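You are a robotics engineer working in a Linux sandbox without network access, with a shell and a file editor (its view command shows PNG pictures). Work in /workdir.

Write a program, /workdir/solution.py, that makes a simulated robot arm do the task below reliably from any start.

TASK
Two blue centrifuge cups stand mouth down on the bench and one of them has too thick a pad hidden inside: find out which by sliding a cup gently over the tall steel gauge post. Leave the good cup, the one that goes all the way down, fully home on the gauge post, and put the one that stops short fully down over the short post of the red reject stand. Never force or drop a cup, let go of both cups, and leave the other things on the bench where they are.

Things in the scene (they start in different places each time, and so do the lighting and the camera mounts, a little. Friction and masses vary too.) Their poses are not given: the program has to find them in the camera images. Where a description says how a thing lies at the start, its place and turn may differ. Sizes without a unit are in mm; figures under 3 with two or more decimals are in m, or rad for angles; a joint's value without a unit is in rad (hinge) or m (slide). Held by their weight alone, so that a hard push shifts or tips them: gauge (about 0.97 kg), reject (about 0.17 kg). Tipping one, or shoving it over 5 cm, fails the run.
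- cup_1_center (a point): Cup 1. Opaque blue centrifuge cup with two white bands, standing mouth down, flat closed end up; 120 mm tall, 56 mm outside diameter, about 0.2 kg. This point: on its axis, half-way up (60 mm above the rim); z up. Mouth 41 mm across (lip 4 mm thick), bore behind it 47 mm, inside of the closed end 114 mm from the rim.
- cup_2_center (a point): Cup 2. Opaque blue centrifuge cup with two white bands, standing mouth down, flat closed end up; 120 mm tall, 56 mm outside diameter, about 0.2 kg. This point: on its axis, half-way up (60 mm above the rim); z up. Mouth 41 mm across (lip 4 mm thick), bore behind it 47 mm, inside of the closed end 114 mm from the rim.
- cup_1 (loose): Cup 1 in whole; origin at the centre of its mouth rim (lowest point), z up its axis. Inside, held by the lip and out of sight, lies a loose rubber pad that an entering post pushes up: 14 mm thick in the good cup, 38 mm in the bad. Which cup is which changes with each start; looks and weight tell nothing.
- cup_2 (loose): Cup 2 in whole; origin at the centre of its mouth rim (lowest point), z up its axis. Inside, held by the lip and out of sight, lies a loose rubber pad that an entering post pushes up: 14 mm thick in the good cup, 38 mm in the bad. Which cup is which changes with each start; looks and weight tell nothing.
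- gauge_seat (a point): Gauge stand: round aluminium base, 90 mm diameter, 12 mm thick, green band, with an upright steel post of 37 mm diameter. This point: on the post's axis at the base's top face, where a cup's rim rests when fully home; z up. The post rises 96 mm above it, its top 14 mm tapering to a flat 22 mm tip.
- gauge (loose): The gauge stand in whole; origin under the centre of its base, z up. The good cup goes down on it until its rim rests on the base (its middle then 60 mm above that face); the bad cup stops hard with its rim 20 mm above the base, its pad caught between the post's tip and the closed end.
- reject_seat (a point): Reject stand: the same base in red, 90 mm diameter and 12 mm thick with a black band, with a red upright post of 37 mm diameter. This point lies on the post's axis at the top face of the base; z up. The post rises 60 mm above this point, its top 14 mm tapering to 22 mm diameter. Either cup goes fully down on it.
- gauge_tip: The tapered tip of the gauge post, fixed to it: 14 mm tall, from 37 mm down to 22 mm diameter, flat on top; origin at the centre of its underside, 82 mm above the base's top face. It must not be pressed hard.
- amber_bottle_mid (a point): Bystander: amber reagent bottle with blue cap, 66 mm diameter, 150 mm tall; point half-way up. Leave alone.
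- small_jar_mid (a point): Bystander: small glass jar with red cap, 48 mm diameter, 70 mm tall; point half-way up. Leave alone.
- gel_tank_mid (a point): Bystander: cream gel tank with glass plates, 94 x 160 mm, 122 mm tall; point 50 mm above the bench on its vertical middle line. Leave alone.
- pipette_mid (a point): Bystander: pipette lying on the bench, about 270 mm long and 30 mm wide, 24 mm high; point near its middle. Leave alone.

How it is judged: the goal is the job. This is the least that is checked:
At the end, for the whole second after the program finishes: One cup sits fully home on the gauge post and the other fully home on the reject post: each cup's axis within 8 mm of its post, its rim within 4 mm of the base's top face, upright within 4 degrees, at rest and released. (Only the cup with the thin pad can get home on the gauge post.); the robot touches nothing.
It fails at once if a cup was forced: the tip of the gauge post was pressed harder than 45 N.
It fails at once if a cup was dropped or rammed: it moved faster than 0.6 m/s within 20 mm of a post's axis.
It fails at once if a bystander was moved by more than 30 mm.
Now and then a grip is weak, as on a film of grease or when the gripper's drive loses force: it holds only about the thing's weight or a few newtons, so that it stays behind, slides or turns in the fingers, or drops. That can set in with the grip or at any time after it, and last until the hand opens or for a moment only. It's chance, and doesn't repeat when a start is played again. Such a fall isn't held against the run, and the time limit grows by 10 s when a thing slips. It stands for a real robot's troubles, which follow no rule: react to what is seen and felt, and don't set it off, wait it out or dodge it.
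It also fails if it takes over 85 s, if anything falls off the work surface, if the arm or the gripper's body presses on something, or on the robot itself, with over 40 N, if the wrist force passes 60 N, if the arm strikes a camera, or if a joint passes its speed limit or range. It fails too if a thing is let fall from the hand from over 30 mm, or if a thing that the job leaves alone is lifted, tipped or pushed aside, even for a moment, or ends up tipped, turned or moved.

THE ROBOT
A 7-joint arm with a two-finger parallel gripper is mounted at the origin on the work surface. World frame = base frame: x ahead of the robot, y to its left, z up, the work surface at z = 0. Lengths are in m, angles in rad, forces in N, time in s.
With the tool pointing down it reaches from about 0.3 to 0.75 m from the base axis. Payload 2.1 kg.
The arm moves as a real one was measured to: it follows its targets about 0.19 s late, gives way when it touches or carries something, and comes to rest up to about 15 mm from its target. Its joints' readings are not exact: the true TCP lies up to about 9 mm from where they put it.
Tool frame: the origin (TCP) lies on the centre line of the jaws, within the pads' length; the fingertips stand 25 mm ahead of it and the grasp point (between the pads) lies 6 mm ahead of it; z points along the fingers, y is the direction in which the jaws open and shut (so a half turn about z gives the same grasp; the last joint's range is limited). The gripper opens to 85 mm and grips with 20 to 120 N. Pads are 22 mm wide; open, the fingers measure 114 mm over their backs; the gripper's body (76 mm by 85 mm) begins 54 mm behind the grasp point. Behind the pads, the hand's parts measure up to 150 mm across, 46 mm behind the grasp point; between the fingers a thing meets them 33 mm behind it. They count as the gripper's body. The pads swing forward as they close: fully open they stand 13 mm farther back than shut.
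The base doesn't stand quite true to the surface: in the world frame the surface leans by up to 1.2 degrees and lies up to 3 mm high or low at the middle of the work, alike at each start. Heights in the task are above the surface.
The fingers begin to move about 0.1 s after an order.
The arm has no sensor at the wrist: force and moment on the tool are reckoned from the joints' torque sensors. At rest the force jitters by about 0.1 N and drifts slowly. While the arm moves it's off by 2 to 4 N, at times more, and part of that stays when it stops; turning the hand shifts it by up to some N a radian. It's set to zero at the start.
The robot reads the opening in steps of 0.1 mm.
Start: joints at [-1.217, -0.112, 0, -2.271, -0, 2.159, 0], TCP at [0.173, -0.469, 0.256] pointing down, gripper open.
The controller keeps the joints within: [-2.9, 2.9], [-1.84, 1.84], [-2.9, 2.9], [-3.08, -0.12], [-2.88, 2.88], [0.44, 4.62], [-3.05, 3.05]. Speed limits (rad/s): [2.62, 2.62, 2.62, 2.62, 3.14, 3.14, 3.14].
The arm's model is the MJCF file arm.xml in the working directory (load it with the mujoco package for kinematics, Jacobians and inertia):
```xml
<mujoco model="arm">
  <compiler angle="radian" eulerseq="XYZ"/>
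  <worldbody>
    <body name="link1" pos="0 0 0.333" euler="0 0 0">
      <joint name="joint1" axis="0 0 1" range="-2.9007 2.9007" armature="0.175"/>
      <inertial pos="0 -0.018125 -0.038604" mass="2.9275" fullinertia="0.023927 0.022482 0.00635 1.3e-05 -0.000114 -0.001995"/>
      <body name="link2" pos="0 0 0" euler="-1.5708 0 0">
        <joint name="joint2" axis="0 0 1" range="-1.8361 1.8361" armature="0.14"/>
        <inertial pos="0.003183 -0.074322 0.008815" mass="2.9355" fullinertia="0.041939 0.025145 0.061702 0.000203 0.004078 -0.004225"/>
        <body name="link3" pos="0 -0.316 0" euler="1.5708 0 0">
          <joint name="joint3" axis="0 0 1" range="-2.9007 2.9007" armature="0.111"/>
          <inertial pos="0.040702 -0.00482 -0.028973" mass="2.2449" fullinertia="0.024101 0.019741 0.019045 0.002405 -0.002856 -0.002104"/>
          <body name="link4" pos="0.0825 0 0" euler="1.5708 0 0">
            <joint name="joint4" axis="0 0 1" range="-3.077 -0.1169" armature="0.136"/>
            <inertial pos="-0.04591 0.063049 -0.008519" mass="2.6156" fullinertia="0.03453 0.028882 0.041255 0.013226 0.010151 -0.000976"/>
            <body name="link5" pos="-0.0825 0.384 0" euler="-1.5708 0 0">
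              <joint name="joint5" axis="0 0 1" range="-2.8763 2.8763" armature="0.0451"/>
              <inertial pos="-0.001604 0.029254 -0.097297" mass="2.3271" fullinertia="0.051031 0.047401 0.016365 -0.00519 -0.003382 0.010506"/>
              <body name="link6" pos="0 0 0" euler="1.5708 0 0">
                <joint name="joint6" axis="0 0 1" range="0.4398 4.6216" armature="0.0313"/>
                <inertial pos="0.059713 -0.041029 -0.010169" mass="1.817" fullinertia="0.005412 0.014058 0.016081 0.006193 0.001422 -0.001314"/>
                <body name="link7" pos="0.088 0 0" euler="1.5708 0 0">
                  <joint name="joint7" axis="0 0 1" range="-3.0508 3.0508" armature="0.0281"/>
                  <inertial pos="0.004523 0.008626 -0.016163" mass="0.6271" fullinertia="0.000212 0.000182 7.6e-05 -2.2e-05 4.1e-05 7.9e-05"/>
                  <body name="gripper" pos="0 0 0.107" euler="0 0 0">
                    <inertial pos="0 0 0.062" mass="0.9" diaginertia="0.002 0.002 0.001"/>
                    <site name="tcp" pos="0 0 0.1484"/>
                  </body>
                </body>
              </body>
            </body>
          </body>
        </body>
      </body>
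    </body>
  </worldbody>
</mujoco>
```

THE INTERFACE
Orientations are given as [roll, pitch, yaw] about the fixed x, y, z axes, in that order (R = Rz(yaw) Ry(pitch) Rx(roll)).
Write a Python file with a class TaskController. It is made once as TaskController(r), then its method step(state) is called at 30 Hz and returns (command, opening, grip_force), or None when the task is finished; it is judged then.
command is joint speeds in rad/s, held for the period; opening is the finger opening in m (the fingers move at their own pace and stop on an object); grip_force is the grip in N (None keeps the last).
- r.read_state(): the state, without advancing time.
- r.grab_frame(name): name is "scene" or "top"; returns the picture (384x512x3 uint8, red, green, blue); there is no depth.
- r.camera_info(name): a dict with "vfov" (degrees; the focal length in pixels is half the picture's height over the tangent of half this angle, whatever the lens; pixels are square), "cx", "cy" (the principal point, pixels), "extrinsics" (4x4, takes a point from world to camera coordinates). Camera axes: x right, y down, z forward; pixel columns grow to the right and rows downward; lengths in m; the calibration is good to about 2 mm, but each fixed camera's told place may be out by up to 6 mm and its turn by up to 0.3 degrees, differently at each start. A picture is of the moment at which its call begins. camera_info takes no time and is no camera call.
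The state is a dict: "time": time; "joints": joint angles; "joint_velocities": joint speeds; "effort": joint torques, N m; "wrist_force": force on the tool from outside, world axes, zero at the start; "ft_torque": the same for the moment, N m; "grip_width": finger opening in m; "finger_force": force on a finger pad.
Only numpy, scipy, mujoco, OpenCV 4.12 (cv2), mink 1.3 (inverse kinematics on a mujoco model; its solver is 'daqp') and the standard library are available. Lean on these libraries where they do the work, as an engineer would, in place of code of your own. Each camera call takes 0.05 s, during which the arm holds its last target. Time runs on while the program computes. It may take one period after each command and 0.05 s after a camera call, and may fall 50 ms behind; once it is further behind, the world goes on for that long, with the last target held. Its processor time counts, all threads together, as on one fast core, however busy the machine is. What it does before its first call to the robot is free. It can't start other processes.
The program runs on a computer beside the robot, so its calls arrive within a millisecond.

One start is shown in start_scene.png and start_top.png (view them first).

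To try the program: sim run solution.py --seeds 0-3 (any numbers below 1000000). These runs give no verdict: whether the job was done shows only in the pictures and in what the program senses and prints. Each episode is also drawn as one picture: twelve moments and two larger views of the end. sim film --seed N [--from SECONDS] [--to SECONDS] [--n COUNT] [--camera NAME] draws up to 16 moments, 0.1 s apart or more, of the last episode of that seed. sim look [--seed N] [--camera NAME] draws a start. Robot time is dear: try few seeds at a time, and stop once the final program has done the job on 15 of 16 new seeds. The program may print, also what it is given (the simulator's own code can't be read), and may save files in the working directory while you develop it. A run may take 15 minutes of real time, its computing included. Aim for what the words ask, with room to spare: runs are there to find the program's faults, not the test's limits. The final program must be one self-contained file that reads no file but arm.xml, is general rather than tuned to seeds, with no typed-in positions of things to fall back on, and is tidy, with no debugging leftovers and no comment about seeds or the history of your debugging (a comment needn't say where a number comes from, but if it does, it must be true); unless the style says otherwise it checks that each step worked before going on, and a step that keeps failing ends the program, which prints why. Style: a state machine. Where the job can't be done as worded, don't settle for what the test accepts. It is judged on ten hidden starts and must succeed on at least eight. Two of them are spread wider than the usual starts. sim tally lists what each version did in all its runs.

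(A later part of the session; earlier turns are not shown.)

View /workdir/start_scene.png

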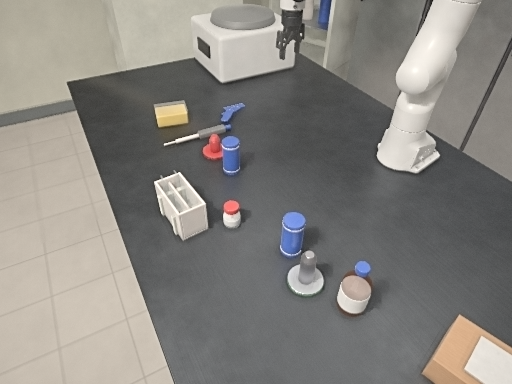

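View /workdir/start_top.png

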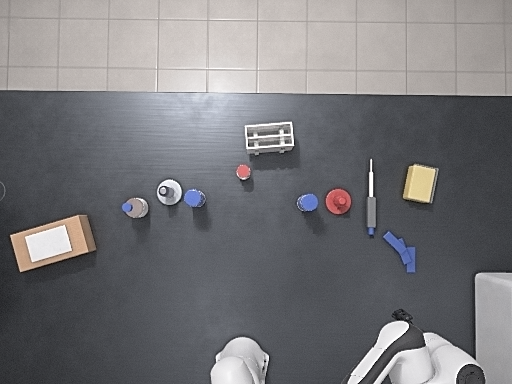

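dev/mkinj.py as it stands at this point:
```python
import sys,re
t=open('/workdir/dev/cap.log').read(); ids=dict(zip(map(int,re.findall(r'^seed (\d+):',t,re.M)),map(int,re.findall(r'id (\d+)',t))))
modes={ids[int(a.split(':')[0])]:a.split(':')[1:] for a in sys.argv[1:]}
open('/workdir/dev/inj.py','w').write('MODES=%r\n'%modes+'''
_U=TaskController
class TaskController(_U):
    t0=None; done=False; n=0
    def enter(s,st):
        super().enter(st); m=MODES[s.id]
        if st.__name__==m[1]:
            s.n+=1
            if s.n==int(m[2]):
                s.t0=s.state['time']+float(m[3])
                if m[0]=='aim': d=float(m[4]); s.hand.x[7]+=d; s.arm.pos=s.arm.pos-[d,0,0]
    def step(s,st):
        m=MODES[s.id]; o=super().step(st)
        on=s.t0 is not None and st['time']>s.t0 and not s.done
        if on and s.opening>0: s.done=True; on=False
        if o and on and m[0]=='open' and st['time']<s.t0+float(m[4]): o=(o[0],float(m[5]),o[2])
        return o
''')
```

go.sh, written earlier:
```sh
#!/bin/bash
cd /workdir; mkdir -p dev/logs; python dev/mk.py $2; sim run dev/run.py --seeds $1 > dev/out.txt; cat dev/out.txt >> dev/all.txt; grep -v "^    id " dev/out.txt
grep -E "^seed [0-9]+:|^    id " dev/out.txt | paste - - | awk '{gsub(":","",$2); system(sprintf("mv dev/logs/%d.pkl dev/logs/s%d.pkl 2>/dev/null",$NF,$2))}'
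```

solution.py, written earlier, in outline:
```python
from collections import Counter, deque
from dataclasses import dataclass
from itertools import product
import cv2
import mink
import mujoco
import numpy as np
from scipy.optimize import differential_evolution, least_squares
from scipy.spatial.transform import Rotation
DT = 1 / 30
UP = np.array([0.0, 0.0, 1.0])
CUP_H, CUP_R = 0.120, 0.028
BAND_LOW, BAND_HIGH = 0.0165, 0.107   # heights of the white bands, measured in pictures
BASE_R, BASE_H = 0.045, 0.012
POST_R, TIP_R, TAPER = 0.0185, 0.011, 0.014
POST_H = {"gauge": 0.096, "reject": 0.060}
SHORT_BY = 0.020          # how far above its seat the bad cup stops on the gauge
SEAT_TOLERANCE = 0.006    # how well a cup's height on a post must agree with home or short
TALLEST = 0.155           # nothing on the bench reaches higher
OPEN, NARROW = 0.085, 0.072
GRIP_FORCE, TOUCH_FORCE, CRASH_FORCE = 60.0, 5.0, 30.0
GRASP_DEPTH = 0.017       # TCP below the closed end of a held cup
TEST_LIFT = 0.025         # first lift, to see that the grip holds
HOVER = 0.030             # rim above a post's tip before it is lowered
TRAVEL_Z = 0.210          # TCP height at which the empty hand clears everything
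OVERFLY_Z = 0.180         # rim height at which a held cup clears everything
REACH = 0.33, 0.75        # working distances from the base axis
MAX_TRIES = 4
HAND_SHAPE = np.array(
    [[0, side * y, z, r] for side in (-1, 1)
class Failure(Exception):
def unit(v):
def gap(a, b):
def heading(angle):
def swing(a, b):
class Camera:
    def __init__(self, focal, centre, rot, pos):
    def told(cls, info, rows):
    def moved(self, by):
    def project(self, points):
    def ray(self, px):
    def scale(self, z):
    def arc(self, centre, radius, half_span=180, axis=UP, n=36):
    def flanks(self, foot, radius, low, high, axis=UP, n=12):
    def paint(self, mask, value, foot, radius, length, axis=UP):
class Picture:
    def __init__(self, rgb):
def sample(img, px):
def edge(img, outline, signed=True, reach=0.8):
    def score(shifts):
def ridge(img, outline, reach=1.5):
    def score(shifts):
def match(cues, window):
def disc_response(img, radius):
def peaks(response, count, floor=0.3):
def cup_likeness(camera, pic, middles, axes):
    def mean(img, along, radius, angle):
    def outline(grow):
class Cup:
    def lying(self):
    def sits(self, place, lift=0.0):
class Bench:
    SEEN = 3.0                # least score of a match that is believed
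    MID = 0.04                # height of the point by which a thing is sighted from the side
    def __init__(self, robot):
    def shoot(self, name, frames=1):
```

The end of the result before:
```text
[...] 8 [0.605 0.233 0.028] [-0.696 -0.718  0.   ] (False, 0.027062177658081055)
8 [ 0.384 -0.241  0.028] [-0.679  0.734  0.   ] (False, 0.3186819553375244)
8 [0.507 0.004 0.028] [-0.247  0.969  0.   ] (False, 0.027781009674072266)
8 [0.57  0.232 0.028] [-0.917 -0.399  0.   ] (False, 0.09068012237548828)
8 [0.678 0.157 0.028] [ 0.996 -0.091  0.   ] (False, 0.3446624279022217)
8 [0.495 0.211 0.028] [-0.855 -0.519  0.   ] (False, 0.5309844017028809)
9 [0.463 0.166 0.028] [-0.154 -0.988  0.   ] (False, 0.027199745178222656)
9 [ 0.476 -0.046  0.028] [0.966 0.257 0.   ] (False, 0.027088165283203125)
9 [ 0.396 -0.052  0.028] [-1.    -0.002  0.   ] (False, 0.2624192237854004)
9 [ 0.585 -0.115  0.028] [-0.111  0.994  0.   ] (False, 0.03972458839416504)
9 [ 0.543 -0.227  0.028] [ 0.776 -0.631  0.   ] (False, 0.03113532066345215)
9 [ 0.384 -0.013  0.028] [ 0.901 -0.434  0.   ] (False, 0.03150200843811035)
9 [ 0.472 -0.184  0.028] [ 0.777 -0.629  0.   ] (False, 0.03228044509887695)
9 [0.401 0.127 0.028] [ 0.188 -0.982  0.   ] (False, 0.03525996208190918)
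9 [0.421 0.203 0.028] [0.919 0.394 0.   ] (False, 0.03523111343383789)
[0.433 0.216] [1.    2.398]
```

```bash
cd /workdir; cat > dev/chk.py <<'E'
import sys,pickle; sys.path.insert(0,'.')
from solution import *
class R:
    def __init__(s,D): s.D=D; s.k=0
    def grab_frame(s,n): return [x for x in s.D['frames'] if x[1]==n][s.k][2]
    def camera_info(s,n): return s.D['info'][n]
for i in sys.argv[1:]:
    D=pickle.load(open(f'dev/logs/s{i}.pkl','rb')); r=R(D); b=Bench(r); b.first_look(); A=b.shoot('top').light; s0=dict(b.stands); r.k=-1; B=b.shoot('top').light; b.look_again()
    n,lab,st,ce=cv2.connectedComponentsWithStats(b.bystanders); sh=[]
    for k in range(1,n):
        x,y,w,h,a=st[k]
        if a>100 and w<90 and 100<ce[k][0]<400 and 100<ce[k][1]<262:
            m=cv2.dilate((lab==k).astype(np.uint8),np.ones((3,3))); W=np.eye(2,3,dtype=np.float32)
            try: W=cv2.findTransformECC(A,B,W,cv2.MOTION_TRANSLATION,(3,30,1e-4),m,3)[1]; sh.append(round(float(np.hypot(*W[:,2]))*3.4,1))
            except cv2.error: sh.append(-1)
    L=D['log']; f=np.array([l['finger_force'] for l in L if l['holding']]); w=np.array([l['grip_width'] for l in L if l['holding']])
    print(i,'bystander shift mm',sh,'stand shift',[round(gap(s0[k],b.stands[k])*1e3,1) for k in s0],[(c.place,round(c.lift*1e3),round(np.degrees(np.arccos(min(1,c.axis@b.normal))),1)) for c in b.cups],'finger min',f.min().round(),'w',(w.min()*1e3).round(1))
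E
dev/go.sh 16-23; python dev/chk.py $(seq 16 23)
```

```text
seed 16: ran (44.85 s, 0.1 s of it while the program computed)
  peaks (forces smoothed over 0.04 s; joint_speed as a share of its limit): {'wrist_N': 10.45, 'joint_speed': 0.44}
  printed:
     13.2 s  the cup stopped 21 mm above the gauge seat
     22.9 s  the cup stopped -1 mm above the reject seat
     40.1 s  the cup stopped 1 mm above the gauge seat
     43.5 s  done: the good cup is home on the gauge, the bad one on the reject stand
seed 17: ran (42.1 s, 0.1 s of it while the program computed)
  peaks (forces smoothed over 0.04 s; joint_speed as a share of its limit): {'wrist_N': 8.88, 'joint_speed': 0.45}
  printed:
     12.9 s  the cup stopped 20 mm above the gauge seat
     21.6 s  the cup stopped -0 mm above the reject seat
     37.9 s  the cup stopped 0 mm above the gauge seat
     40.8 s  done: the good cup is home on the gauge, the bad one on the reject stand
seed 18: ran (34.27 s, 0.15 s of it while the program computed)
  peaks (forces smoothed over 0.04 s; joint_speed as a share of its limit): {'wrist_N': 8.36, 'joint_speed': 0.43}
  printed:
     14.6 s  the cup stopped 1 mm above the gauge seat
     29.6 s  the cup stopped 1 mm above the reject seat
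     33.0 s  done: the good cup is home on the gauge, the bad one on the reject stand
seed 19: ran (43.87 s, 0.08 s of it while the program computed)
  peaks (forces smoothed over 0.04 s; joint_speed as a share of its limit): {'wrist_N': 8.22, 'joint_speed': 0.47}
  printed:
     12.5 s  the cup stopped 21 mm above the gauge seat
     22.2 s  the cup stopped 0 mm above the reject seat
     39.2 s  the cup stopped -0 mm above the gauge seat
     42.6 s  done: the good cup is home on the gauge, the bad one on the reject stand
seed 20: ran (42.73 s, 0.07 s of it while the program computed)
  peaks (forces smoothed over 0.04 s; joint_speed as a share of its limit): {'wrist_N': 8.33, 'joint_speed': 0.44}
  printed:
     11.8 s  the cup stopped 21 mm above the gauge seat
     20.3 s  the cup stopped 1 mm above the reject seat
     38.4 s  the cup stopped 1 mm above the gauge seat
     41.4 s  done: the good cup is home on the gauge, the bad one on the reject stand
seed 21: ran (33.39 s, 0.12 s of it while the program computed)
  peaks (forces smoothed over 0.04 s; joint_speed as a share of its limit): {'wrist_N': 10.65, 'joint_speed': 0.43}
  printed:
     14.6 s  the cup stopped -2 mm above the gauge seat
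     29.3 s  the cup stopped -1 mm above the reject seat
     32.1 s  done: the good cup is home on the gauge, the bad one on the reject stand
seed 22: ran (34.96 s, 0.11 s of it while the program computed)
  peaks (forces smoothed over 0.04 s; joint_speed as a share of its limit): {'wrist_N': 8.12, 'joint_speed': 0.44}
  printed:
     15.8 s  the cup stopped 1 mm above the gauge seat
     30.6 s  the cup stopped 1 mm above the reject seat
     33.7 s  done: the good cup is home on the gauge, the bad one on the reject stand
seed 23: ran (34.16 s, 0.09 s of it while the program computed)
  peaks (forces smoothed over 0.04 s; joint_speed as a share of its limit): {'wrist_N': 9.4, 'joint_speed': 0.45}
  printed:
     14.2 s  the cup stopped -1 mm above the gauge seat
     29.8 s  the cup stopped -0 mm above the reject seat
     32.9 s  done: the good cup is home on the gauge, the bad one on the reject stand
seed 16 drawn, picture: /workdir/pics/film_49_16.png
seed 17 drawn, picture: /workdir/pics/film_49_17.png
seed 18 drawn, picture: /workdir/pics/film_49_18.png
seed 19 drawn, picture: /workdir/pics/film_49_19.png
seed 20 drawn, picture: /workdir/pics/film_49_20.png
seed 21 drawn, picture: /workdir/pics/film_49_21.png
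seed 22 drawn, picture: /workdir/pics/film_49_22.png
seed 23 drawn, picture: /workdir/pics/film_49_23.png
8 run
16 bystander shift mm [0.1, 0.1, 0.1, 0.1] stand shift [1.1, 0.1] [('reject', 0, np.float64(0.2)), ('gauge', 0, np.float64(1.1))] finger min 63.0 w 54.2
17 bystander shift mm [0.1, 0.7, 1.3, 0.3] stand shift [0.1, 0.6] [('gauge', 0, np.float64(0.8)), ('reject', 0, np.float64(1.2))] finger min 64.0 w 55.4
18 bystander shift mm [0.4, 0.3, 0.1] stand shift [1.7, 1.0] [('gauge', 2, np.float64(1.2)), ('reject', 0, np.float64(0.9))] finger min 16.0 w 54.1
19 bystander shift mm [0.1, 0.1, 0.1, 0.0] stand shift [1.9, 0.9] [('gauge', 0, np.float64(2.1)), ('reject', 0, np.float64(1.2))] finger min 63.0 w 54.5
20 bystander shift mm [0.1, 0.1, 0.3, 0.6, 0.1] stand shift [0.8, 0.0] [('reject', 0, np.float64(0.9)), ('gauge', 2, np.float64(1.0))] finger min 64.0 w 55.4
21 bystander shift mm [0.0, 0.1, 0.0, 0.2] stand shift [1.0, 1.1] [('reject', 0, np.float64(1.1)), ('gauge', 2, np.float64(0.5))] finger min 63.0 w 54.8
22 bystander shift mm [0.0, 1.6, 0.0, 2.0, 0.2] stand shift [0.7, 0.9] [('reject', 0, np.float64(1.0)), ('gauge', 0, np.float64(0.2))] finger min 64.0 w 55.0
23 bystander shift mm [0.0, 0.1, 0.1, 0.0] stand shift [1.0, 0.4] [('reject', 2, np.float64(1.1)), ('gauge', 0, np.float64(1.2))] finger min 52.0 w 54.1
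```

```bash
cd /workdir; python - <<'E'
import pickle,numpy as np,cv2
for i in (18,23):
    D=pickle.load(open(f'dev/logs/s{i}.pkl','rb')); L=D['log']; print([(round(t,1),n) for t,n in D['marks']])
    for k,l in enumerate(L):
        if l['holding'] and l['finger_force']<60: print(i,round(l['time'],2),round(l['finger_force'],1),round(l['grip_width']*1e3,1),l['wrist_force'].round(1))
o=[]
for i in (17,22):
    F=[f[2] for f in pickle.load(open(f'dev/logs/s{i}.pkl','rb'))['frames'] if f[1]=='top']; a,b=F[0],F[-1]
    d=np.clip(128+2*(b.astype(int)-a),0,255).astype(np.uint8)
    o.append(np.hstack([cv2.resize(x[95:300,100:400,::-1],None,fx=2.1,fy=2.1,interpolation=cv2.INTER_CUBIC) for x in (a,b,d)]))
cv2.imwrite('dev/z.png',np.vstack(o))
E
```

View /workdir/dev/z.png

```text
[(0.0, 'survey'), (0.0, 'decide'), (0.3, 'approach'), (5.2, 'grip'), (5.7, 'lift'), (7.8, 'carry'), (9.3, 'align'), (10.3, 'insert'), (14.6, 'release'), (14.9, 'withdraw'), (15.8, 'inspect'), (17.9, 'decide'), (18.1, 'approach'), (22.4, 'grip'), (22.9, 'lift'), (24.6, 'carry'), (25.6, 'align'), (26.1, 'insert'), (29.6, 'release'), (29.9, 'withdraw'), (30.8, 'inspect'), (32.7, 'decide')]
18 22.93 35.5 54.4 [ 1.  -1.6 -1. ]
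18 22.97 20.1 54.6 [ 0.4 -1.8 -1. ]
18 23.0 17.4 54.8 [ 0.5 -1.9 -0.7]
18 23.03 16.7 54.9 [ 0.3 -1.6 -1.8]
18 23.07 16.4 54.9 [ 0.8 -1.2 -2.3]
[(0.0, 'survey'), (0.0, 'decide'), (0.3, 'approach'), (5.7, 'grip'), (6.2, 'lift'), (8.3, 'carry'), (9.5, 'align'), (9.9, 'insert'), (14.2, 'release'), (14.5, 'withdraw'), (15.3, 'inspect'), (17.1, 'decide'), (17.4, 'approach'), (22.1, 'grip'), (22.6, 'lift'), (24.3, 'carry'), (25.9, 'align'), (26.3, 'insert'), (29.8, 'release'), (30.1, 'withdraw'), (30.9, 'inspect'), (32.6, 'decide')]
23 6.31 59.8 54.1 [-1.   1.3  1. ]
23 6.34 59.7 54.1 [-1.   1.3  0.7]
23 6.38 59.7 54.1 [-0.4  1.4 -1.4]
23 6.41 59.4 54.1 [-0.5  1.2 -3. ]
23 6.44 59.4 54.1 [-0.5  1.1 -3.1]
23 6.47 59.4 54.1 [-0.2  1.  -3.3]
23 6.51 59.4 54.1 [-0.   0.8 -3.6]
23 6.54 59.4 54.1 [-0.4  0.6 -4. ]
23 6.58 59.4 54.1 [-0.5  0.2 -3.7]
23 6.61 59.4 54.1 [-0.5 -0.1 -3.6]
23 6.64 59.4 54.1 [-0.5  0.1 -3.2]
23 6.67 59.4 54.1 [-0.8 -0.1 -2.5]
23 6.71 59.4 54.1 [-0.7  0.1 -2.8]
23 6.74 59.4 54.1 [-0.7 -0.  -2.5]
23 6.78 59.4 54.1 [-0.9 -0.2 -3.3]
23 6.81 59.4 54.1 [-1.1 -0.4 -3.6]
23 6.84 59.4 54.1 [-1.5 -0.3 -3.9]
23 6.88 58.4 54.1 [-1.5 -0.2 -3.9]
23 6.96 54.4 54.2 [-1.3 -0.6 -3.9]
23 6.99 54.2 54.2 [-1.3 -0.4 -4.2]
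23 7.03 54.2 54.2 [-1.2 -0.6 -4.6]
23 7.06 54.2 54.2 [-1.  -0.4 -4.9]
23 7.09 54.2 54.2 [-1.2 -0.6 -4.6]
23 7.12 54.2 54.2 [-1.1 -0.7 -4.4]
23 7.16 54.2 54.2 [-0.9 -0.2 -4.3]
23 7.19 54.2 54.2 [-0.7  0.1 -4.3]
23 7.22 54.2 54.2 [-0.4  0.1 -4.4]
23 7.26 54.2 54.2 [-0.2 -0.4 -4.3]
23 7.29 54.2 54.2 [ 0.3 -0.2 -4.1]
23 7.33 54.2 54.2 [ 0.5 -0.4 -3.9]
23 7.36 54.2 54.2 [ 0.2  0.2 -3.8]
23 7.39 54.2 54.2 [ 0.2  0.2 -3.5]
23 7.42 54.2 54.2 [-0.2  0.1 -4.8]
23 7.46 54.2 54.2 [-0.4 -0.1 -4.3]
23 7.49 54.2 54.2 [ 0.3  0.1 -3.8]
23 7.53 54.2 54.2 [-0.1  0.2 -3.9]
23 7.56 54.2 54.2 [-0.5  0.3 -3.9]
23 7.59 54.2 54.2 [-0.4  0.7 -3.8]
23 7.62 54.2 54.2 [ 0.1  1.1 -3.2]
23 7.66 54.2 54.2 [ 0.3  1.2 -3. ]
23 7.69 54.2 54.2 [ 0.5  1.2 -1.8]
23 7.72 54.2 54.2 [ 0.5  1.4 -1.8]
23 7.76 54.2 54.2 [-0.5  1.6 -2.1]
23 7.79 54.2 54.2 [-0.2  1.2 -2.6]
23 7.83 54.2 54.2 [ 0.1  0.8 -2.7]
23 7.86 54.2 54.2 [-0.6  1.  -2.3]
23 7.89 54.2 54.2 [-0.5  1.2 -2.1]
23 7.92 54.2 54.2 [-0.4  1.3 -2. ]
23 7.96 54.2 54.2 [-0.9  1.5 -2.4]
23 7.99 54.2 54.2 [-0.8  1.4 -1.9]
23 8.03 54.2 54.2 [-0.9  0.9 -2. ]
23 8.06 54.2 54.2 [-0.4  0.6 -2.1]
23 8.09 54.2 54.2 [-0.6  0.8 -2.6]
23 8.12 54.2 54.2 [-0.7  0.7 -2.1]
23 8.16 54.2 54.2 [-0.8  0.9 -2.1]
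23 8.19 54.2 54.2 [-0.9  0.9 -2.4]
23 8.22 54.2 54.2 [-0.9  0.9 -3.3]
23 8.26 54.2 54.2 [-0.6  0.8 -2.4]
23 8.29 54.2 54.2 [-0.7  0.7 -3. ]
23 8.38 54.2 54.2 [-0.8  0.7 -3.1]
23 8.41 54.2 54.2 [-0.7  0.6 -2.6]
23 8.44 54.2 54.2 [-1.   0.5 -2.7]
23 8.47 54.2 54.2 [-1.6  0.3 -2.4]
23 8.51 54.3 54.2 [-1.3  0.4 -2.6]
23 8.54 54.3 54.2 [-1.6  0.3 -2.1]
23 8.57 54.3 54.2 [-1.9  0.5 -2.1]
23 8.61 54.3 54.2 [-1.9  0.5 -2. ]
23 8.64 54.2 54.2 [-2.8  0.7 -2.1]
23 8.68 54.2 54.2 [-2.2  1.6 -2.3]
23 8.71 54.2 54.2 [-2.9  1.1 -2.2]
23 8.74 54.2 54.2 [-1.9  1.1 -2.6]
23 8.78 54.2 54.2 [-1.5  1.3 -2.4]
23 8.81 54.2 54.2 [-2.3  0.7 -2.8]
23 8.84 54.2 54.2 [-2.1  1.  -4.1]
23 8.88 54.2 54.2 [-2.4  1.  -2.9]
23 8.91 54.2 54.2 [-1.8  0.2 -2.2]
23 8.94 54.2 54.2 [-1.5  0.3 -2.7]
23 8.97 54.2 54.2 [-2.  -0.1 -3.3]
23 9.01 54.2 54.2 [-1.   0.4 -3.1]
23 9.04 54.2 54.2 [-0.9  0.8 -2.2]
23 9.07 54.2 54.2 [-0.9  0.9 -2.9]
23 9.11 54.2 54.2 [-0.5  1.3 -2.2]
23 9.14 54.2 54.2 [-1.5  1.2 -2.9]
23 9.18 54.2 54.2 [-1.4  1.3 -3.9]
23 9.21 54.2 54.2 [-0.8  1.2 -2.8]
23 9.24 54.2 54.2 [-0.5  0.2 -3.2]
23 9.28 54.2 54.2 [-0.7  1.4 -3. ]
23 9.31 54.2 54.2 [-0.1  0.9 -2. ]
23 9.34 54.2 54.2 [-0.8  1.  -2.7]
23 9.38 54.2 54.2 [-0.3  1.1 -2.4]
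23 9.41 54.2 54.2 [-0.3  1.1 -2.5]
23 9.44 54.2 54.2 [-0.1  0.3 -2.6]
23 9.47 54.2 54.2 [-0.3  0.6 -2.7]
23 9.51 54.2 54.2 [-0.6  0.8 -2.5]
23 9.54 54.2 54.2 [-0.4  1.1 -2.2]
23 9.57 54.2 54.2 [-0.9  0.8 -2.3]
23 9.61 54.2 54.2 [-1.3  0.1 -2. ]
23 9.64 54.2 54.2 [-1.4  0.5 -2. ]
23 9.68 54.2 54.2 [-1.7  0.4 -2.6]
23 9.76 54.2 54.2 [-1.8  0.6 -2.5]
23 9.79 54.2 54.2 [-1.7  0.2 -1.9]
23 9.82 54.2 54.2 [-1.8  0.3 -2.1]
23 9.86 54.2 54.2 [-1.9  0.4 -2.3]
23 9.89 54.2 54.2 [-1.8  0.5 -2. ]
23 9.93 54.2 54.2 [-1.8  0.4 -2.1]
23 9.96 54.2 54.2 [-1.7  0.4 -2.2]
23 9.99 54.2 54.2 [-1.6  0.4 -2.4]
23 10.03 54.2 54.2 [-1.1  0.6 -2.3]
23 10.06 54.2 54.2 [-1.1  0.8 -1.9]
23 10.09 54.2 54.2 [-0.5  0.7 -1.7]
23 10.12 54.2 54.2 [-0.6  0.9 -2. ]
23 10.16 54.2 54.2 [-0.3  0.8 -1.8]
23 10.19 54.2 54.2 [-0.   1.1 -1.1]
23 10.22 54.2 54.2 [ 0.3  0.9 -1.2]
23 10.26 54.2 54.2 [ 0.5  0.8 -1.3]
23 10.29 54.2 54.2 [ 0.2  0.4 -1.4]
23 10.32 54.2 54.2 [ 0.5  0.3 -1.7]
23 10.36 54.2 54.2 [ 0.3  0.5 -1.3]
23 10.39 54.2 54.2 [ 0.4  1.  -1.7]
23 10.43 54.2 54.2 [ 0.3  1.2 -1.9]
23 10.46 54.2 54.2 [ 0.8  1.4 -1.8]
23 10.49 54.2 54.2 [ 0.4  1.4 -1.7]
23 10.53 54.2 54.2 [ 0.5  1.1 -1.4]
23 10.56 54.2 54.2 [ 0.2  0.7 -1.4]
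23 10.59 54.2 54.2 [-0.1  1.  -1.4]
23 10.62 54.2 54.2 [ 0.   0.8 -1.5]
23 10.66 54.2 54.2 [ 0.   1.2 -1.3]
23 10.69 54.2 54.2 [-0.2  1.  -1.2]
23 10.72 54.2 54.2 [-0.5  1.  -1.2]
23 10.76 54.2 54.2 [-0.7  1.  -1.2]
23 10.79 54.2 54.2 [-0.5  0.5 -1.4]
23 10.82 54.2 54.2 [-0.4  0.7 -1.8]
23 10.86 54.2 54.2 [-0.3  0.2 -1.7]
23 10.89 54.2 54.2 [ 0.2  0.3 -1.4]
23 10.93 54.2 54.2 [-0.1  0.6 -1.5]
23 10.96 54.2 54.2 [ 0.3  0.9 -2. ]
23 10.99 54.2 54.2 [ 0.7  0.5 -2. ]
23 11.03 54.2 54.2 [ 0.5  0.7 -1.5]
23 11.06 54.2 54.2 [ 0.4  0.4 -2.1]
23 11.09 54.2 54.2 [ 0.3  0.3 -1.8]
23 11.12 54.2 54.2 [ 0.2  0.2 -1.9]
23 11.16 54.2 54.2 [ 0.2  0.2 -1.7]
23 11.19 54.2 54.2 [ 0.1  0.3 -1. ]
23 11.22 54.2 54.2 [ 0.3  0.4 -0.9]
23 11.26 54.2 54.2 [ 0.1  0.4 -0.4]
23 11.29 54.2 54.2 [-0.2  0.3 -0.5]
23 11.32 54.2 54.2 [-0.3  0.2 -0.6]
23 11.36 54.2 54.2 [-0.   0.3 -0.7]
23 11.39 54.2 54.2 [-0.1  0.1 -0.5]
23 11.43 54.2 54.2 [-0.3  0.8 -0.4]
23 11.46 54.2 54.2 [ 0.   0.5 -0.9]
23 11.49 54.2 54.2 [ 0.1  0.  -0.5]
23 11.53 54.2 54.2 [ 0.2  0.3 -0.2]
23 11.56 54.2 54.2 [0.2 0.3 0. ]
23 11.59 54.2 54.2 [ 0.3  0.4 -0.1]
23 11.62 54.2 54.2 [0.1 0.3 0.2]
23 11.66 54.2 54.2 [0.2 0.4 0.1]
23 11.69 54.2 54.2 [ 0.6  0.5 -0.3]
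23 11.72 54.2 54.2 [ 0.4  0.7 -0.5]
23 11.76 54.2 54.2 [ 0.2  0.5 -0.8]
23 11.79 54.2 54.2 [ 0.5  0.5 -0.4]
23 11.82 54.2 54.2 [ 0.5  0.8 -0.3]
23 11.86 54.2 54.2 [ 0.6  0.9 -0.2]
23 11.89 54.2 54.2 [ 0.5  0.7 -0.2]
23 11.93 54.2 54.2 [-0.   1.1 -0. ]
23 11.96 54.2 54.2 [-0.1  1.  -0.1]
23 11.99 54.2 54.2 [ 0.2  0.8 -0.3]
23 12.03 54.2 54.2 [ 0.1  0.8 -0.3]
23 12.06 54.2 54.2 [ 0.6  1.1 -0.4]
23 12.09 54.2 54.2 [0.3 1.3 0.2]
23 12.12 54.2 54.2 [ 0.2  1.6 -0.2]
23 12.16 54.2 54.2 [-0.1  1.  -0.4]
23 12.19 54.2 54.2 [-0.5  1.1 -0.8]
23 12.22 54.2 54.2 [-0.3  1.  -0.7]
23 12.26 54.2 54.2 [-0.8  1.1 -1. ]
23 12.29 54.2 54.2 [-0.3  1.1 -1. ]
23 12.32 54.2 54.2 [-0.2  1.  -1. ]
23 12.36 54.2 54.2 [-0.5  1.6 -1.2]
23 12.39 54.2 54.2 [-0.3  1.6 -1.1]
23 12.43 54.2 54.2 [ 0.2  1.3 -1.3]
23 12.46 54.2 54.2 [ 0.4  1.4 -1.6]
23 12.49 54.2 54.2 [ 0.4  1.6 -1.7]
23 12.53 54.2 54.2 [ 0.5  1.8 -1.4]
23 12.56 54.2 54.2 [ 0.5  1.6 -1.7]
23 12.59 54.2 54.2 [ 0.9  1.9 -1.6]
23 12.62 54.2 54.2 [ 1.2  1.8 -1.8]
23 12.66 54.2 54.2 [ 1.   1.6 -1.7]
23 12.69 54.2 54.2 [ 0.7  1.8 -1.7]
23 12.72 54.2 54.2 [ 0.9  1.8 -1.7]
23 12.76 54.2 54.2 [ 0.7  1.8 -1.5]
23 12.79 54.2 54.2 [ 0.7  2.1 -1.6]
23 12.82 54.2 54.2 [ 0.4  1.9 -1.9]
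23 12.86 54.2 54.2 [ 0.4  1.8 -1.8]
23 12.89 54.2 54.2 [ 0.2  1.9 -1.9]
23 12.93 54.2 54.2 [-0.2  2.1 -2. ]
23 12.96 54.2 54.2 [-0.1  2.  -2.1]
23 12.99 54.2 54.2 [ 0.1  1.9 -2.2]
23 13.03 54.2 54.2 [ 0.1  1.9 -1.7]
23 13.06 54.2 54.2 [ 0.1  1.9 -2.1]
23 13.09 54.2 54.2 [-0.3  2.3 -2.3]
23 13.12 54.2 54.2 [-0.3  2.4 -2. ]
23 13.16 54.2 54.2 [-0.3  2.4 -1.6]
23 13.19 54.2 54.2 [-0.2  2.5 -1.5]
23 13.22 54.2 54.2 [ 0.1  2.  -1.3]
23 13.26 54.2 54.2 [ 0.2  2.  -1.4]
23 13.29 54.2 54.2 [ 0.3  1.7 -1.4]
23 13.32 54.2 54.2 [-0.1  1.7 -1.4]
23 13.36 54.2 54.2 [-0.3  1.4 -1.1]
23 13.39 54.2 54.2 [-0.5  1.2 -1.4]
23 13.43 54.2 54.2 [-0.5  0.7 -1.4]
23 13.46 54.2 54.2 [-0.6  0.8 -1.6]
23 13.49 54.2 54.2 [-0.6  0.6 -1.7]
23 13.53 54.2 54.2 [-0.8  0.6 -1.9]
23 13.56 54.2 54.2 [-0.6  0.7 -1.7]
23 13.59 54.2 54.2 [-0.6  1.1 -2.1]
23 13.62 52.8 54.2 [-2.2  0.5  3.3]
23 13.66 52.4 54.2 [-1.1  0.7 -0.4]
23 13.69 52.5 54.2 [-1.8  0.5  1.6]
23 13.72 52.5 54.2 [-1.6  0.5  1.2]
23 13.76 52.5 54.2 [-1.8  0.5  1.9]
23 13.79 52.6 54.2 [-2.1  0.3  2.8]
23 13.82 52.7 54.2 [-2.1  0.3  3.5]
23 13.86 52.8 54.2 [-2.2  0.2  4.3]
23 13.89 52.9 54.2 [-2.4  0.1  4.4]
23 13.93 53.1 54.2 [-2.4 -0.1  4.4]
23 13.96 53.5 54.2 [-2.5 -0.2  4.5]
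23 13.99 54.0 54.2 [-2.2 -0.5  4.6]
23 14.03 52.6 54.2 [-2.1 -0.6  2.7]
23 14.06 51.9 54.2 [-0.6 -0.3 -1.8]
23 14.09 51.9 54.2 [-0.8 -0.3 -1.6]
23 14.12 52.0 54.2 [-1.  -0.4 -0.6]
23 14.16 51.9 54.2 [-0.8 -0.2 -1.4]
```

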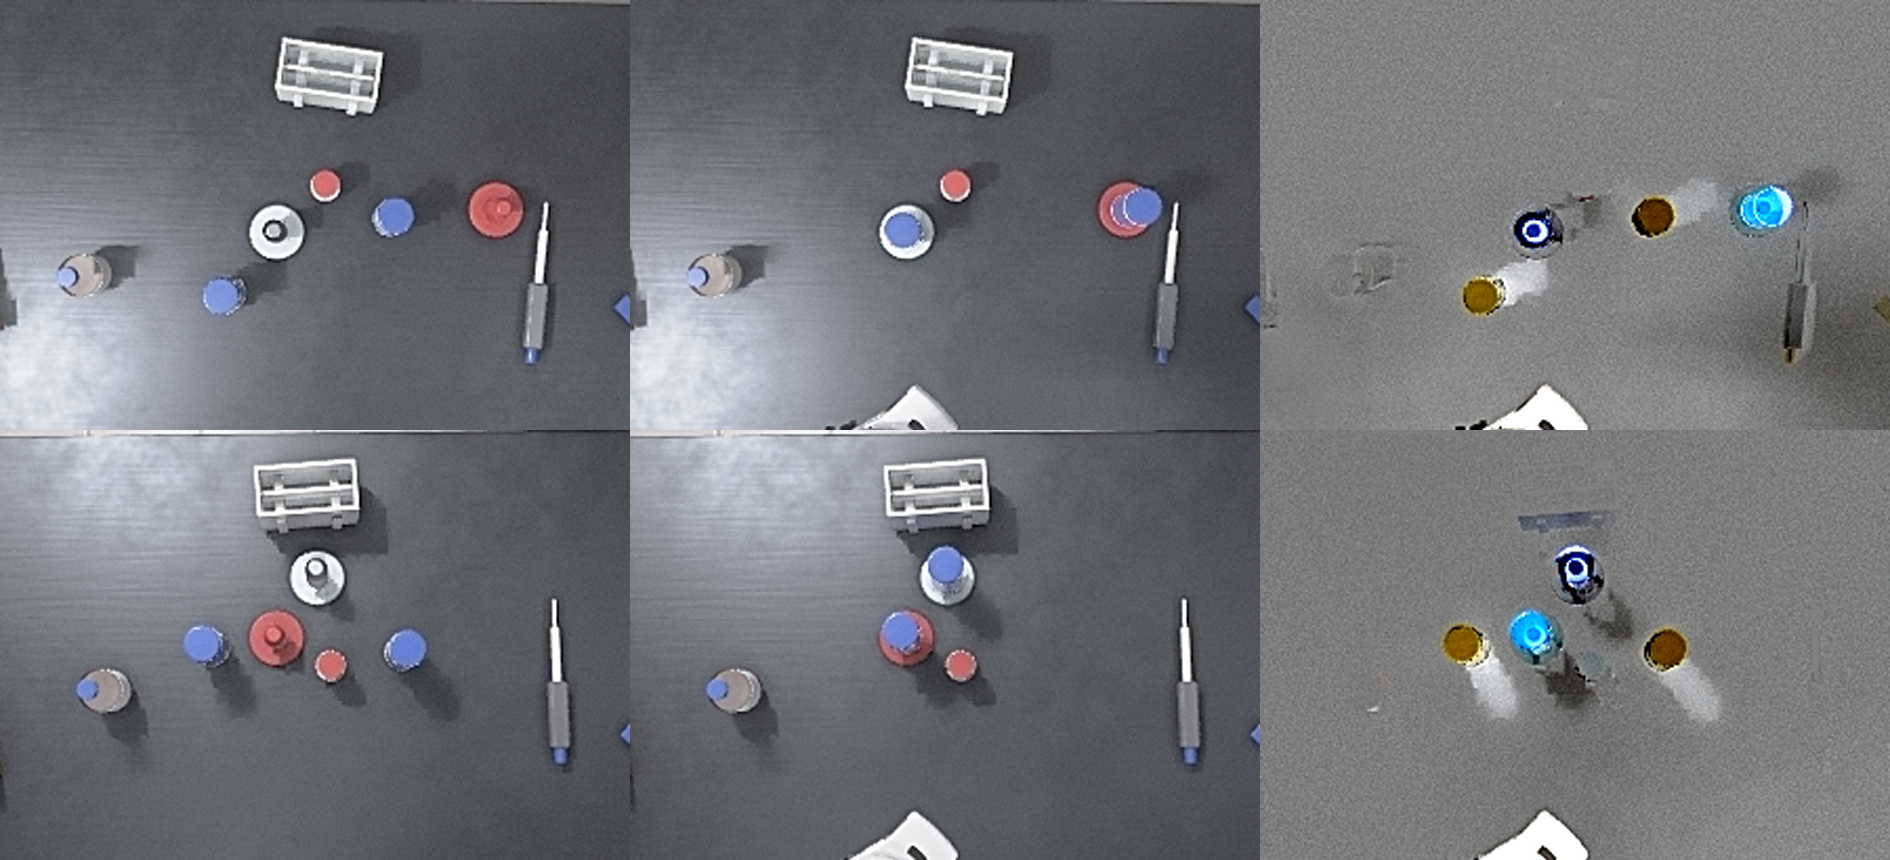

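```bash
cd /workdir; python dev/mkinj.py 8:open:lift:1:0.45:0.07:0.0575 11:open:carry:1:0.55:0.25:0.06 14:open:carry:1:1.15:0.25:0.06 10:open:carry:2:0.6:0.25:0.06; dev/go.sh 8,10,11,14 dev/inj.py; python dev/chk.py 8 10 11 14; python - <<'E'
import pickle
for i in (8,10,11,14): print(i,' '.join('%s@%.0f'%(n,t) for t,n in pickle.load(open(f'/workdir/dev/logs/s{i}.pkl','rb'))['marks'] if n not in('decide','withdraw')))
E
```

```text
seed 8: ran (53.04 s, 0.12 s of it while the program computed)
  peaks (forces smoothed over 0.04 s; joint_speed as a share of its limit): {'wrist_N': 10.78, 'joint_speed': 0.42}
  printed:
      6.8 s  the cup slides in the fingers
     24.2 s  the cup stopped 20 mm above the gauge seat
     33.2 s  the cup stopped 1 mm above the reject seat
     48.9 s  the cup stopped -2 mm above the gauge seat
     51.7 s  done: the good cup is home on the gauge, the bad one on the reject stand
seed 10: ran (40.85 s, 0.52 s of it while the program computed)
  peaks (forces smoothed over 0.04 s; joint_speed as a share of its limit): {'wrist_N': 9.77, 'joint_speed': 0.51}
  printed:
     14.8 s  the cup stopped 21 mm above the gauge seat
     18.0 s  the cup slipped out of the fingers
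     35.8 s  the cup stopped 1 mm above the gauge seat
     39.4 s  giving up: a cup has fallen over where the hand cannot stand it up
seed 11: ran (41.33 s, 0.43 s of it while the program computed)
  peaks (forces smoothed over 0.04 s; joint_speed as a share of its limit): {'wrist_N': 9.78, 'joint_speed': 0.42}
  printed:
      9.5 s  the cup slipped out of the fingers
     26.9 s  the cup stopped 20 mm above the gauge seat
     36.4 s  the cup stopped 1 mm above the reject seat
     39.8 s  giving up: a cup has fallen over where the hand cannot stand it up
seed 14: ran (49.11 s, 0.07 s of it while the program computed)
  peaks (forces smoothed over 0.04 s; joint_speed as a share of its limit): {'wrist_N': 8.19, 'joint_speed': 0.43}
  printed:
      9.9 s  the cup slipped out of the fingers
     27.4 s  the cup stopped -4 mm above the reject seat
     44.8 s  the cup stopped 3 mm above the gauge seat
     47.8 s  done: the good cup is home on the gauge, the bad one on the reject stand
seed 8 drawn, picture: /workdir/pics/film_53_8.png
seed 10 drawn, picture: /workdir/pics/film_53_10.png
seed 11 drawn, picture: /workdir/pics/film_53_11.png
seed 14 drawn, picture: /workdir/pics/film_53_14.png
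4 run
8 bystander shift mm [0.4, 0.4, 0.7, 1.2, 0.1] stand shift [0.4, 0.2] [('reject', 0, np.float64(0.2)), ('gauge', 0, np.float64(0.4))] finger min 0.0 w 54.0
10 bystander shift mm [1.1, 2.5, 0.2, 1.0, 0.0, -1] stand shift [1.4, 2.0] [('gauge', 0, np.float64(0.3)), ('bench', 0, np.float64(86.3))] finger min 0.0 w 51.8
11 bystander shift mm [0.3, 0.5, 1.5, 1.2] stand shift [1.3, 0.5] [('reject', 2, np.float64(0.6)), ('bench', 0, np.float64(89.4))] finger min 0.0 w 51.8
14 bystander shift mm [0.0, 0.1, 0.1, 0.1] stand shift [0.6, 0.9] [('reject', -2, np.float64(0.6)), ('gauge', 0, np.float64(1.1))] finger min 0.0 w 49.2
8 survey@0 approach@0 grip@6 lift@6 set_down@7 release@8 inspect@9 approach@11 grip@15 lift@16 carry@18 align@20 insert@21 lift@24 carry@26 align@28 insert@30 release@33 inspect@34 approach@36 grip@40 lift@41 carry@43 align@44 insert@45 release@49 inspect@50
10 survey@0 approach@0 grip@6 lift@6 carry@9 align@10 insert@11 lift@15 carry@17 release@18 inspect@19 approach@21 grip@27 lift@27 carry@30 align@31 insert@32 release@36 inspect@37 halt@39
11 survey@0 approach@0 grip@6 lift@6 carry@8 release@9 inspect@11 approach@12 grip@17 lift@18 carry@20 align@23 insert@24 lift@27 carry@29 align@32 insert@33 release@36 inspect@38 halt@40
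14 survey@0 approach@0 grip@6 lift@6 carry@8 align@10 release@10 inspect@11 approach@14 grip@17 lift@18 carry@20 align@23 insert@24 release@27 inspect@29 approach@31 grip@34 lift@35 carry@37 align@40 insert@41 release@45 inspect@46
```

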